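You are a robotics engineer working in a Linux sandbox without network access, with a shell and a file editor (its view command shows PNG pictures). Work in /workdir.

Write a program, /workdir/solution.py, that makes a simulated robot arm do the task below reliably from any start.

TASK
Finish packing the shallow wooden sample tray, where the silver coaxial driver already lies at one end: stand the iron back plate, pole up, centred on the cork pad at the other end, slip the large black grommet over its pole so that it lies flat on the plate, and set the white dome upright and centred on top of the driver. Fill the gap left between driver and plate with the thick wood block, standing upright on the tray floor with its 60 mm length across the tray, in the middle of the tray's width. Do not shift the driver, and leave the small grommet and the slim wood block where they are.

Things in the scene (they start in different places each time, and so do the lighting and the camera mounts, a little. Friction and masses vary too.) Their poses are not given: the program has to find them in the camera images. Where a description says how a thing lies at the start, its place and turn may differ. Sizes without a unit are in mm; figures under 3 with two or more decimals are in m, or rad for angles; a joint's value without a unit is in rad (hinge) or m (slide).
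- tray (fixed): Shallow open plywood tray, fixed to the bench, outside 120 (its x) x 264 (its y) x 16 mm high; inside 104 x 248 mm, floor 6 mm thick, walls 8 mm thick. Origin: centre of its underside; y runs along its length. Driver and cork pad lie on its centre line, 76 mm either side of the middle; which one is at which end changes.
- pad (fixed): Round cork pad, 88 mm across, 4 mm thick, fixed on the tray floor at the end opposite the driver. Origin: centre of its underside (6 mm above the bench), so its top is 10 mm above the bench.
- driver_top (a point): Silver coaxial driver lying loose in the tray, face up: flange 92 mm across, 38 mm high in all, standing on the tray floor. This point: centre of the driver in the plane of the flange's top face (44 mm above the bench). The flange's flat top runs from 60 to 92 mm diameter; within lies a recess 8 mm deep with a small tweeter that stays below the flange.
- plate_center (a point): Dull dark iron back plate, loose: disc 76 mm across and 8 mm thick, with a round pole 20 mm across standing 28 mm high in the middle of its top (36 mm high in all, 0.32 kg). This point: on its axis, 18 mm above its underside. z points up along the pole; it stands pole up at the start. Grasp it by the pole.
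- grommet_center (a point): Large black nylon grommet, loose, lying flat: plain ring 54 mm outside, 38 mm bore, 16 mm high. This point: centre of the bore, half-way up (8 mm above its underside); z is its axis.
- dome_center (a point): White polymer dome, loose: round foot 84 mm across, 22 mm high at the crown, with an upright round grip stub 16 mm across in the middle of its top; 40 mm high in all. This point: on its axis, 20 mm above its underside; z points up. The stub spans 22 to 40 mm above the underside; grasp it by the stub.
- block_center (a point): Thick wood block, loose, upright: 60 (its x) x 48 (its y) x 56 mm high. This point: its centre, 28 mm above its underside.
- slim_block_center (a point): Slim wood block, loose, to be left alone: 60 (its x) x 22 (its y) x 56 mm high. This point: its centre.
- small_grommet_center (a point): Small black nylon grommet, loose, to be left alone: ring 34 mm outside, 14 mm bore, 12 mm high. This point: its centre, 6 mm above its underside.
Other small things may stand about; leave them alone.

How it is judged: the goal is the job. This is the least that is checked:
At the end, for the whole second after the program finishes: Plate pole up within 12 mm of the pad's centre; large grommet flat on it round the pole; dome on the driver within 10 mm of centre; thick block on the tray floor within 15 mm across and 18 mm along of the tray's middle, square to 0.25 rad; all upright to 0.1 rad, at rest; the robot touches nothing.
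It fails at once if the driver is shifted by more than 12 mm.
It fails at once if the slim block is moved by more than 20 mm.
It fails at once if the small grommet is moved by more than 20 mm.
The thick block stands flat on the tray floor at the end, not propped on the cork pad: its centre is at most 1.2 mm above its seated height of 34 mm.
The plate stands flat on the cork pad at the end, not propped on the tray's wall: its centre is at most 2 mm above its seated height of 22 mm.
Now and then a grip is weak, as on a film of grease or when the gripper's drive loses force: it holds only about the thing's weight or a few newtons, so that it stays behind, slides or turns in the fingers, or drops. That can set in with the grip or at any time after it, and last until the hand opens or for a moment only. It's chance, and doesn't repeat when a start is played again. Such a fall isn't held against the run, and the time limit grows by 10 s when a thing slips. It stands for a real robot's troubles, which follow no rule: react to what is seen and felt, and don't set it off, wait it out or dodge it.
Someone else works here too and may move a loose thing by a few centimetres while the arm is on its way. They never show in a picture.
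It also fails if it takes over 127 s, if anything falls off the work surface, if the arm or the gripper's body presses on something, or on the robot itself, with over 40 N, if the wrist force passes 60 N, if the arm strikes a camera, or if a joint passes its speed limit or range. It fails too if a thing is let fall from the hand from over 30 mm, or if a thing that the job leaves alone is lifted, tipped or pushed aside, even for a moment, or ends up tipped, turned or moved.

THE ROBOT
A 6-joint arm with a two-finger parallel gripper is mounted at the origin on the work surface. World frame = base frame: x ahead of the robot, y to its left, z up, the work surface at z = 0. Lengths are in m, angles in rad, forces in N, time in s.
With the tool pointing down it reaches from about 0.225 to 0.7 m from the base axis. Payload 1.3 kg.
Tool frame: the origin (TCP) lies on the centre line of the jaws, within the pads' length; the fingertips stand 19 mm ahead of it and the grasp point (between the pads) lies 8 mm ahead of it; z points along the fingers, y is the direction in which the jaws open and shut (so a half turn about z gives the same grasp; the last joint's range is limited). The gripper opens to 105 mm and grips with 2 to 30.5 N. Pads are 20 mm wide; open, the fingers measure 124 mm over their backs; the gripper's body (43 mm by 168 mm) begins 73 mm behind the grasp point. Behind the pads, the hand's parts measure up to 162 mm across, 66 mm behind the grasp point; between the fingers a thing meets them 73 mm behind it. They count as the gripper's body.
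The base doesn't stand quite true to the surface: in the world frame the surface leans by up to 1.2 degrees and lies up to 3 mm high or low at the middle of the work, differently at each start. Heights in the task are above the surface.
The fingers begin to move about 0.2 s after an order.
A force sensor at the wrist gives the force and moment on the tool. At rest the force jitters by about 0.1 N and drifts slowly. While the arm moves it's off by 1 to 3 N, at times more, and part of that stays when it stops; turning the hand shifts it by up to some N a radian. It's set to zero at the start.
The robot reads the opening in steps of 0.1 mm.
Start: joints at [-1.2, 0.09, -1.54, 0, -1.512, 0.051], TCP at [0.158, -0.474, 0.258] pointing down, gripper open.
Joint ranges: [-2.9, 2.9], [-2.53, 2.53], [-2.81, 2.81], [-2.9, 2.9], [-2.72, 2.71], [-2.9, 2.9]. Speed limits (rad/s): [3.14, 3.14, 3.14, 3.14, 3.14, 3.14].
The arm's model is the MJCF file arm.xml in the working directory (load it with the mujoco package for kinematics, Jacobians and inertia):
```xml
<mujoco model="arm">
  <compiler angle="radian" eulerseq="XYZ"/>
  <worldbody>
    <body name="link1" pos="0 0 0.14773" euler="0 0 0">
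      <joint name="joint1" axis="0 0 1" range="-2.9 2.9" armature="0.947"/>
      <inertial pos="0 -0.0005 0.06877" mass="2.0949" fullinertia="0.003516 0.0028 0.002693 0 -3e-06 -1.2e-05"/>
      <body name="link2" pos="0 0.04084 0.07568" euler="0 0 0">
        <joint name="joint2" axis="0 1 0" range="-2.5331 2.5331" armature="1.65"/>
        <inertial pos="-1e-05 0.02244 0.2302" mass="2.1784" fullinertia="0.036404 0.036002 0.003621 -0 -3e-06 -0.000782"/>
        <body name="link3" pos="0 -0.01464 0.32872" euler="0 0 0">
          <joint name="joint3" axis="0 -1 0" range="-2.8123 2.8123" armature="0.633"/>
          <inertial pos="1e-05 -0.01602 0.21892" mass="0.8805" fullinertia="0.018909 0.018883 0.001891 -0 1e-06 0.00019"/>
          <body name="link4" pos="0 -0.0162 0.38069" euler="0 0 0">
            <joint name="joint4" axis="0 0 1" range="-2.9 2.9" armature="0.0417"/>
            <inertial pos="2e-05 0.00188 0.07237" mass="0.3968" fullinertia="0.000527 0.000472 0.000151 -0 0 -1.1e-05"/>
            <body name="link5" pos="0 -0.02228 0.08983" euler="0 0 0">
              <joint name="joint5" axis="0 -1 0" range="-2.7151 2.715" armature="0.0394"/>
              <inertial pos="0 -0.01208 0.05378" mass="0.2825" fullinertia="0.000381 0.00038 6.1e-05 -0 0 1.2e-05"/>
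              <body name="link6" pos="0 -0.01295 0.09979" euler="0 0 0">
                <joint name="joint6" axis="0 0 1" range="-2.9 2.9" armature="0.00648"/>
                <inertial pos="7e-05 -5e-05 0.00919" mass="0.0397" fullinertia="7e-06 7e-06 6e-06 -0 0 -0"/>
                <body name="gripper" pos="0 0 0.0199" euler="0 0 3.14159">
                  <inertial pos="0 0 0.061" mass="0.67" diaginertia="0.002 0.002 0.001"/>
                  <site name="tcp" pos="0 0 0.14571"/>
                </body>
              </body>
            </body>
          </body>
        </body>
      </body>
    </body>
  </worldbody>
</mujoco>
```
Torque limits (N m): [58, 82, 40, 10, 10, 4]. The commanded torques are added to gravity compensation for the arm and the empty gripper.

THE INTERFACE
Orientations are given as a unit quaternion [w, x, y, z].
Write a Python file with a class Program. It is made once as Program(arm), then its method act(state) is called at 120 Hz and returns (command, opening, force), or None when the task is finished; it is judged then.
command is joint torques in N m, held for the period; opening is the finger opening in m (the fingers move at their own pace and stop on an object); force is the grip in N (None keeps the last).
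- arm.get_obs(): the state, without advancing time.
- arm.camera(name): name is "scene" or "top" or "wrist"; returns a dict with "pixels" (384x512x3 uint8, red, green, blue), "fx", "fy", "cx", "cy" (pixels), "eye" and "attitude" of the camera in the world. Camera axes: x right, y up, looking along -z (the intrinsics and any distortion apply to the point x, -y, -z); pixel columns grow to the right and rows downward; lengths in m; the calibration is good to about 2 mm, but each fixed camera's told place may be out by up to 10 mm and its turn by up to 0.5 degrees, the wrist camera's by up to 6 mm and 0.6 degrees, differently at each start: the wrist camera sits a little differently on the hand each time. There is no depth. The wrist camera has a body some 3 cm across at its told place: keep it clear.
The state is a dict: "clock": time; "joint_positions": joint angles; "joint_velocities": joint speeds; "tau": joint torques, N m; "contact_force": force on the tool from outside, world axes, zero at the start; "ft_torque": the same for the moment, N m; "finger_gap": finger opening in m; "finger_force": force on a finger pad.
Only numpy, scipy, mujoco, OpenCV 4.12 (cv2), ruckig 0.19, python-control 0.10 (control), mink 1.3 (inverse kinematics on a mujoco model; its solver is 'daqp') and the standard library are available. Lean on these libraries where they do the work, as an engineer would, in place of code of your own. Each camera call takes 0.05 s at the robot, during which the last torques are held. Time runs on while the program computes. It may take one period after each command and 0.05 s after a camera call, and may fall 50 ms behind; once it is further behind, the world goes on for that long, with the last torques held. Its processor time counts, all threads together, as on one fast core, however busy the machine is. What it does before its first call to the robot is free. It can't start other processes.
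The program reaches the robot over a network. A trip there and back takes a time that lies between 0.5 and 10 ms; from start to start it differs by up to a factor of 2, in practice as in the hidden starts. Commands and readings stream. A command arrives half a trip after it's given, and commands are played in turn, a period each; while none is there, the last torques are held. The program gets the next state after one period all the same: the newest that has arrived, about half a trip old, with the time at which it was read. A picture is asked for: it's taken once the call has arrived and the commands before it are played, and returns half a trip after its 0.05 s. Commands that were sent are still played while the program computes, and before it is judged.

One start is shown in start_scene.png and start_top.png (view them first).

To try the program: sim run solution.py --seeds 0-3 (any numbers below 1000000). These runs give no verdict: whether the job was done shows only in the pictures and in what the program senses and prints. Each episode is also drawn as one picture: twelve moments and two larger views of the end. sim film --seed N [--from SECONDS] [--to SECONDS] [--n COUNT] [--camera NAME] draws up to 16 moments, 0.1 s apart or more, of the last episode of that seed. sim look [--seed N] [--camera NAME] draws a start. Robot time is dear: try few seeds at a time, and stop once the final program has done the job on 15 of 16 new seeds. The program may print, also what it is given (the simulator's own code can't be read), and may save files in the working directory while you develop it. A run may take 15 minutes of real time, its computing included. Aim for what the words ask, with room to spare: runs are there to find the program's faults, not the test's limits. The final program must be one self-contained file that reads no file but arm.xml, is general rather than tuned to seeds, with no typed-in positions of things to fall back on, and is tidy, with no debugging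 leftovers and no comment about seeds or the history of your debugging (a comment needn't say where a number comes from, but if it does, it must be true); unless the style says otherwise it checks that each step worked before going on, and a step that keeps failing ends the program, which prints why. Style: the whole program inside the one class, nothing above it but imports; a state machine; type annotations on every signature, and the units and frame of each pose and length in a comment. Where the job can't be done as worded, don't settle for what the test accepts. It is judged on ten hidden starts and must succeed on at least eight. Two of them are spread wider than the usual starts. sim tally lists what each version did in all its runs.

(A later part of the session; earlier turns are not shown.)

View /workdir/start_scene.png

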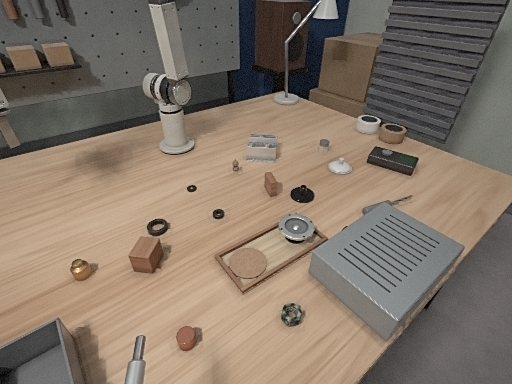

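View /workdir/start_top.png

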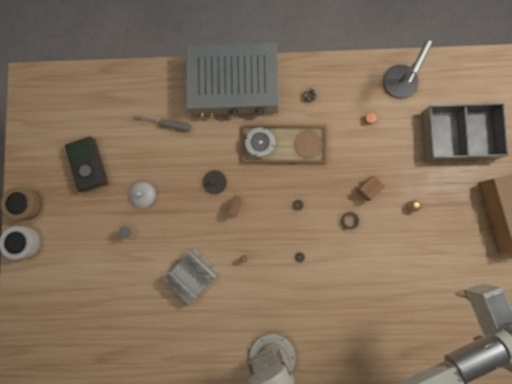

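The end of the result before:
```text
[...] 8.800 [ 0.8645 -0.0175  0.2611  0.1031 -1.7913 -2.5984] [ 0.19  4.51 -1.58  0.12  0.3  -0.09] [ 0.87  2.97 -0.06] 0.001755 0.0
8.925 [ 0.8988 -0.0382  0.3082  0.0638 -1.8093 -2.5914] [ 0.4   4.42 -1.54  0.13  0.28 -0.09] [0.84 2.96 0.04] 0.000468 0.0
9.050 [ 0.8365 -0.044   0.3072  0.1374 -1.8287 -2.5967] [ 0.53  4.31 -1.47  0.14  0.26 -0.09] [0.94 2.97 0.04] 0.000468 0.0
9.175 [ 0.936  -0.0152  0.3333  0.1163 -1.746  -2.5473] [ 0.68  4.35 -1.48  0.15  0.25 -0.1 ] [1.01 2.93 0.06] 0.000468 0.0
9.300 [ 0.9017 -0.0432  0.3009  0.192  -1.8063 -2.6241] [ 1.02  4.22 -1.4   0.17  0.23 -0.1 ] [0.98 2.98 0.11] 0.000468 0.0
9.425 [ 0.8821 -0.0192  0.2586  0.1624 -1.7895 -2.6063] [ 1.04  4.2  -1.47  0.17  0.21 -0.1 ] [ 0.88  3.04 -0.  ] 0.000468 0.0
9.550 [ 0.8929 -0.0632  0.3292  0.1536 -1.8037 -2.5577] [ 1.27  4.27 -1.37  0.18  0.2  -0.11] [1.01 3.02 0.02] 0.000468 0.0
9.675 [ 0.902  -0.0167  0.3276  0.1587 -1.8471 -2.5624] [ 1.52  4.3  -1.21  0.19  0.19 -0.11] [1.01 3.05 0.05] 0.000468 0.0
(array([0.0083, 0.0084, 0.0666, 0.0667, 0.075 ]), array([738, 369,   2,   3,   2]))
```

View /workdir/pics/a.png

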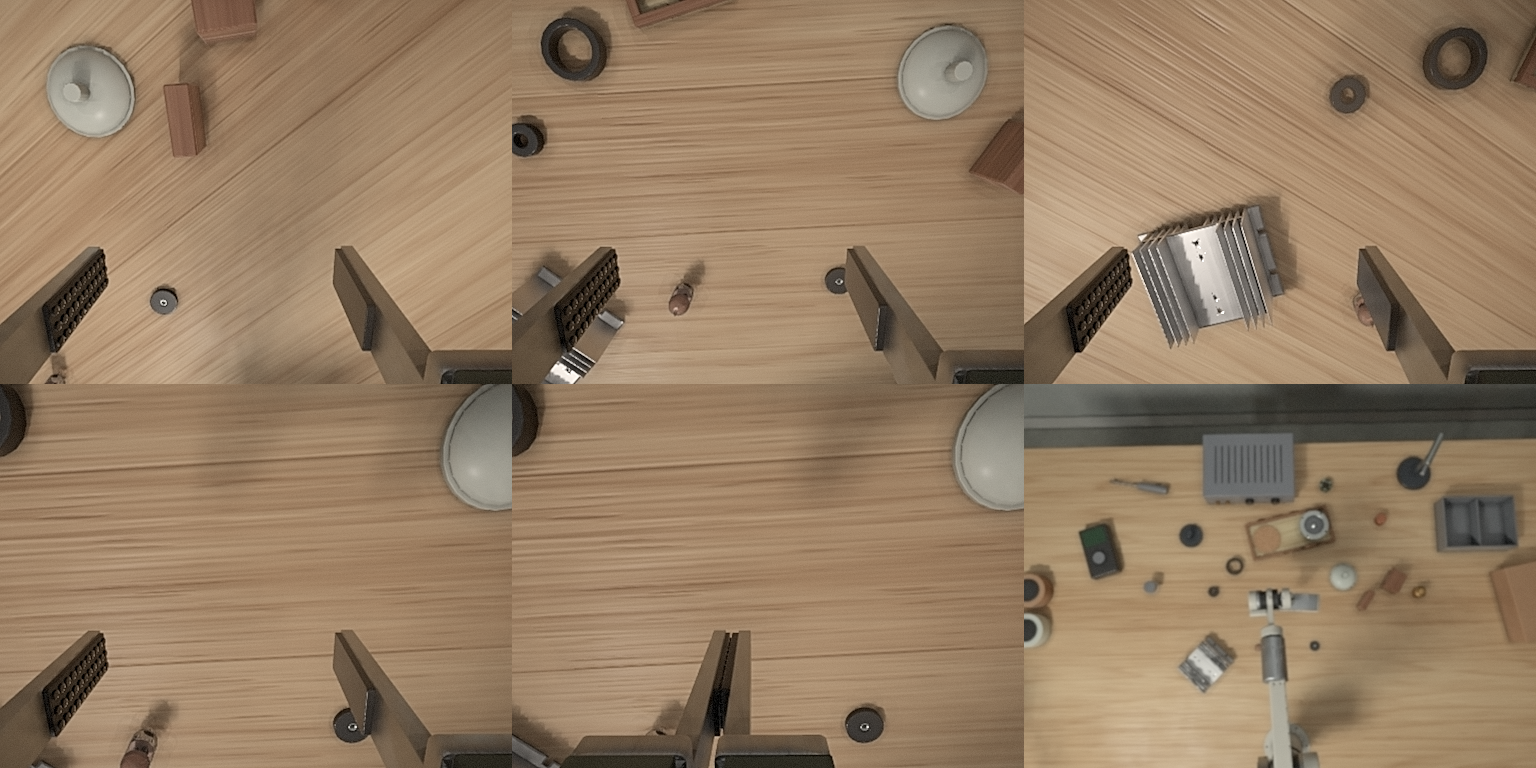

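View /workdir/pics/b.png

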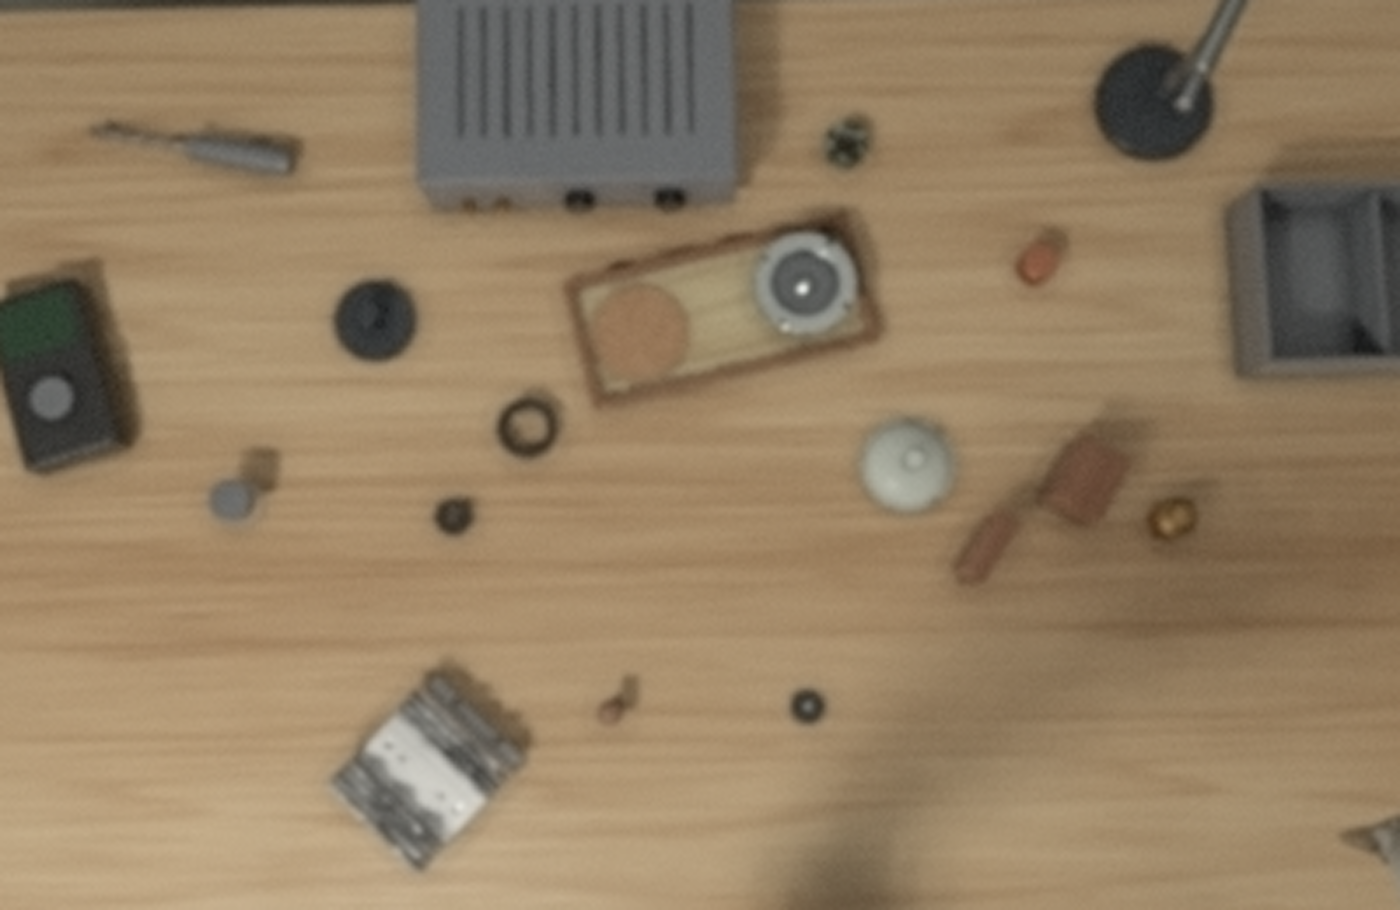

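```bash
cd /workdir; mkdir -p data/top; time (for s in $(seq 10 49); do f=$(sim look --seed $s --camera top | awk '{print $2}'); mv $f data/top/$s.png; done); python - <<'E'
import cv2,numpy as np
for k in range(2):
    ims=[cv2.imread(f'data/top/{s}.png')[40:320] for s in range(10+20*k,30+20*k)]
    cv2.imwrite(f'pics/m{k}.png',np.vstack([np.hstack(ims[i*4:i*4+4]) for i in range(5)]))
E
```

View /workdir/pics/m0.png

View /workdir/pics/m1.png

```text

real	1m30.038s
user	0m1.568s
sys	0m0.570s
```

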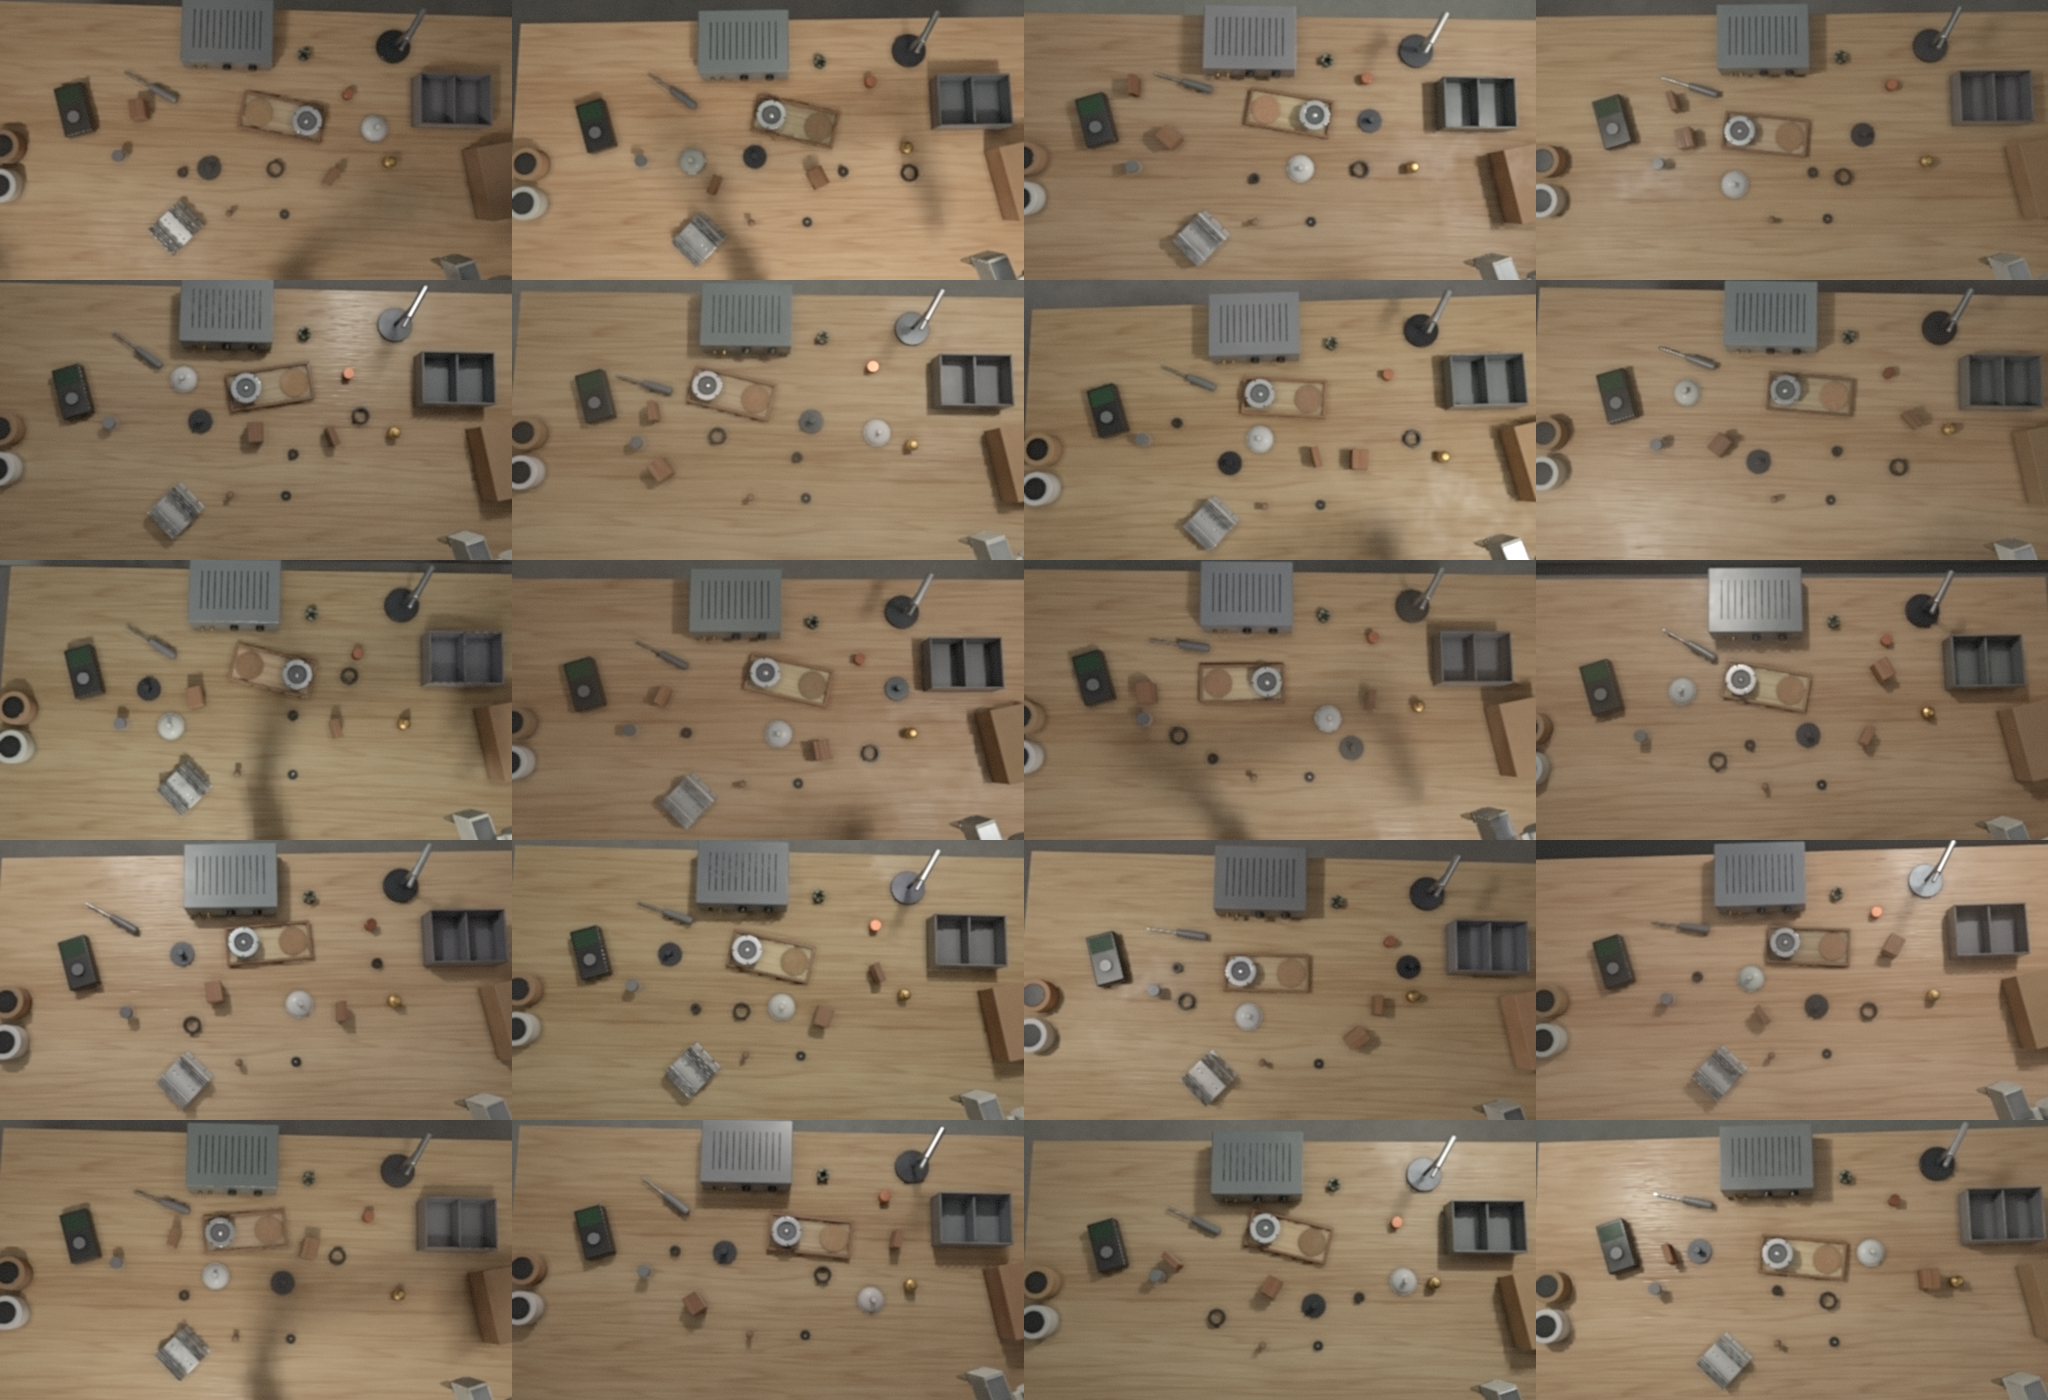

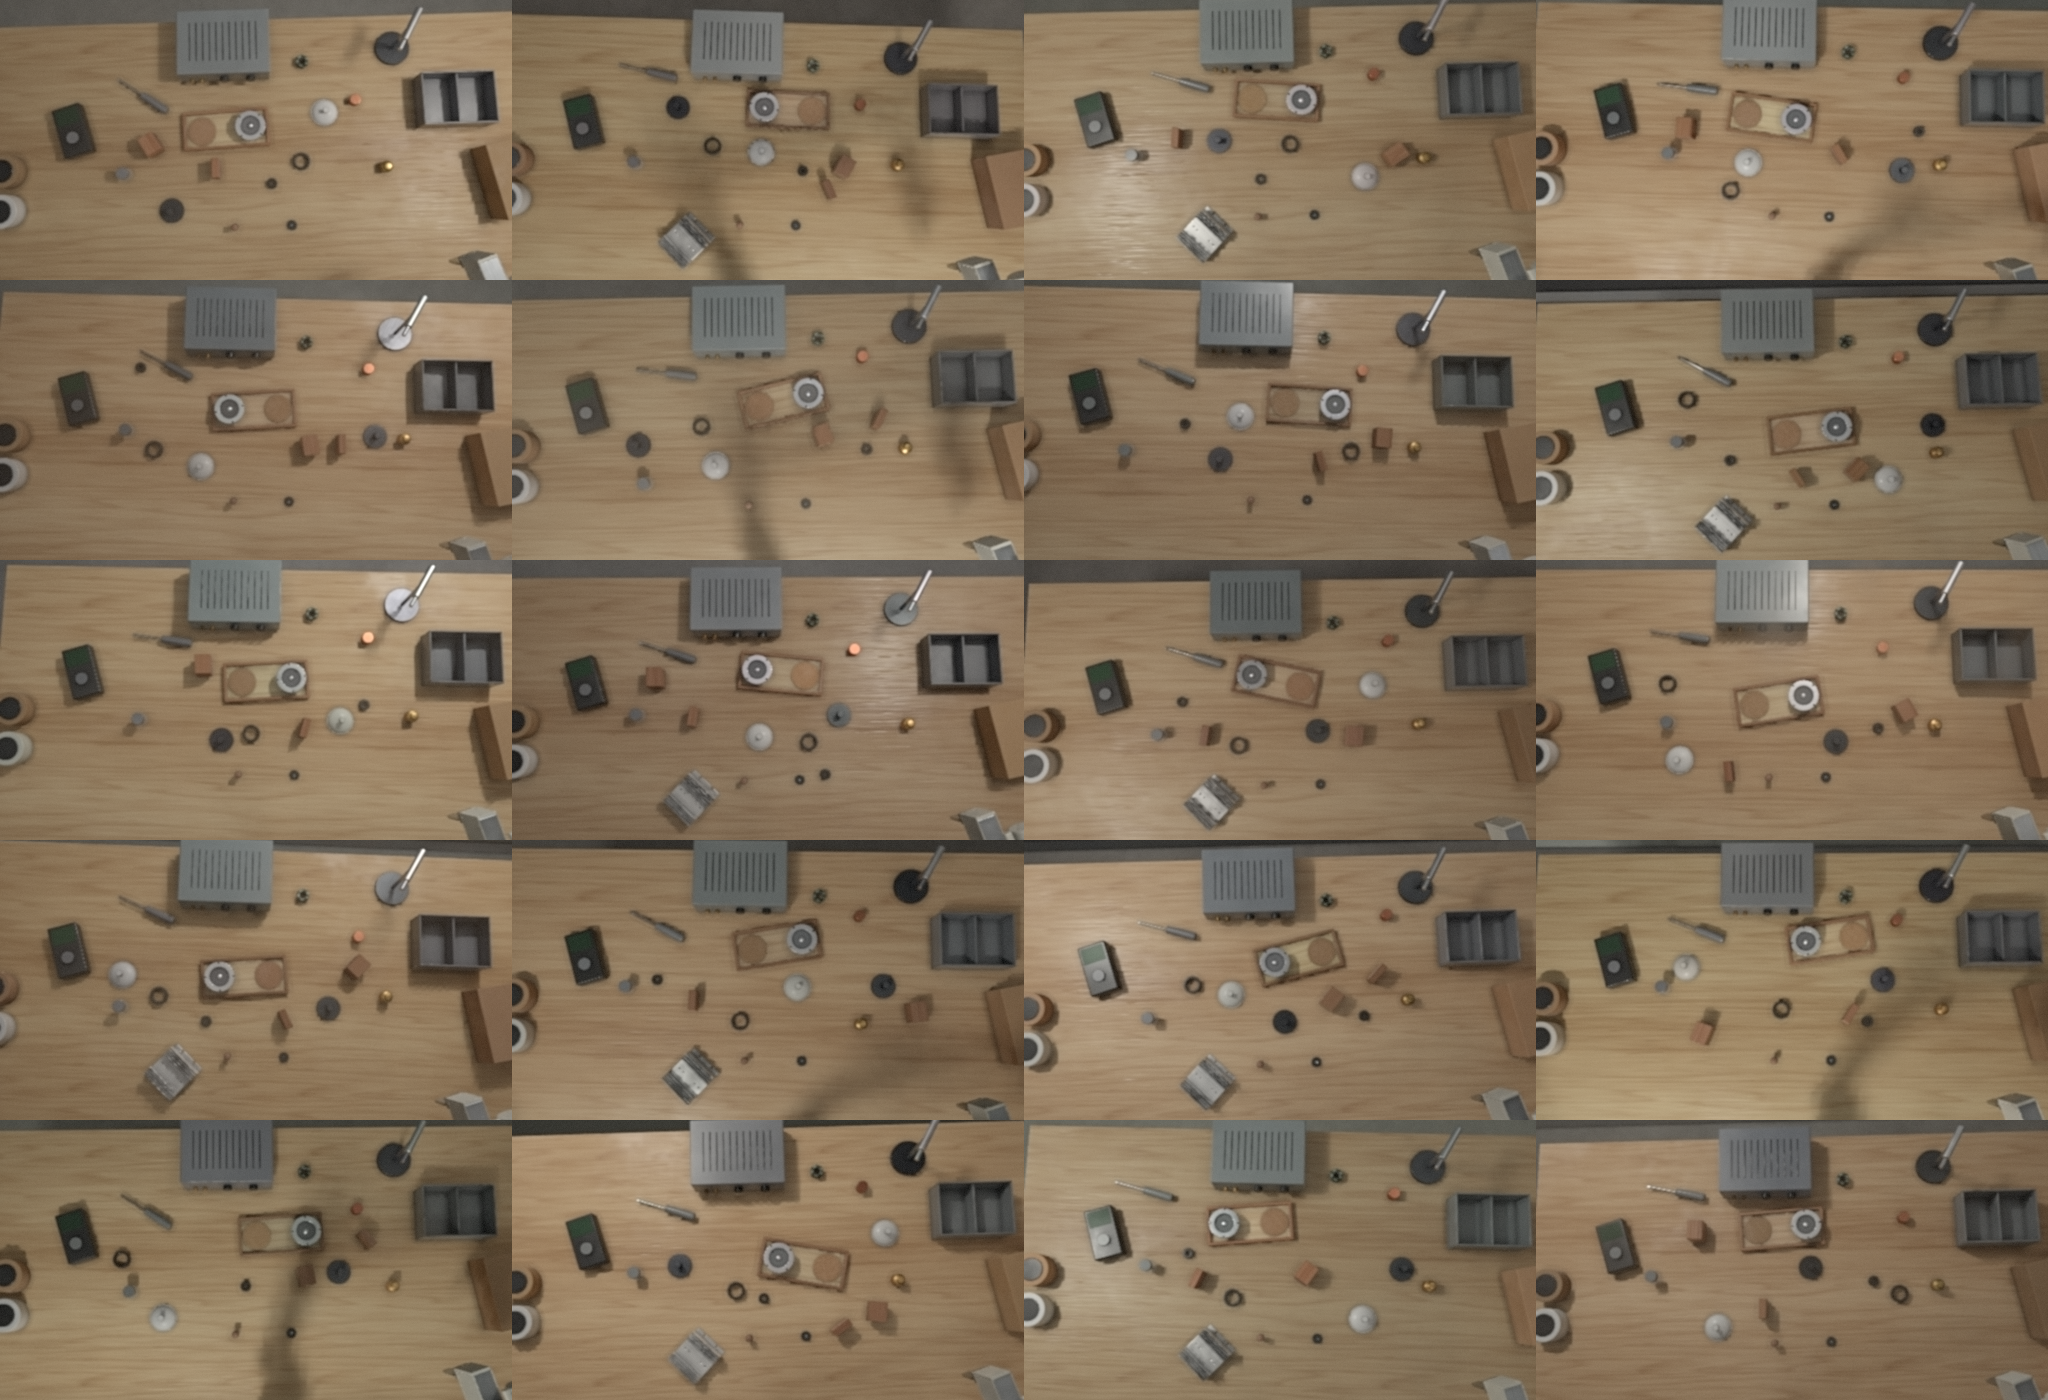

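```bash
cd /workdir; python - <<'E'
import cv2,numpy as np,pickle
def feats(im,k):
    L=np.log(cv2.GaussianBlur(im.astype(np.float32),(0,0),0.8)+4)
    b,g,r=L[...,0],L[...,1],L[...,2]
    F=np.dstack([(r+g+b)/3,r-b,r-g-0.45*(r-b)])
    s=cv2.resize(F,None,fx=.25,fy=.25,interpolation=cv2.INTER_AREA)
    from scipy.ndimage import median_filter
    bg=cv2.resize(median_filter(s,size=(k,k,1)),F.shape[1::-1])
    D=F-bg
    return [np.clip(128+D[...,0]*150,0,255),np.clip(128+D[...,1]*300,0,255),np.clip(128+D[...,2]*1200,0,255)]
rows=[]
for s in [10,15,20,31,35,46]:
    im=cv2.imread(f'data/top/{s}.png')
    rows.append(np.hstack([im[80:300]]+[cv2.cvtColor(f.astype(np.uint8),cv2.COLOR_GRAY2BGR)[80:300] for f in feats(im,17)]))
cv2.imwrite('pics/a.png',np.vstack(rows))
log,pics=pickle.load(open('data/probe_0.pkl','rb'))
rows=[]
for p in pics[3:6]:
    im=p['pixels'][:,:,::-1].copy()
    rows.append(np.hstack([im]+[cv2.cvtColor(f.astype(np.uint8),cv2.COLOR_GRAY2BGR) for f in feats(im,51)]))
cv2.imwrite('pics/b.png',np.vstack(rows))
E
```

View /workdir/pics/a.png

View /workdir/pics/b.png

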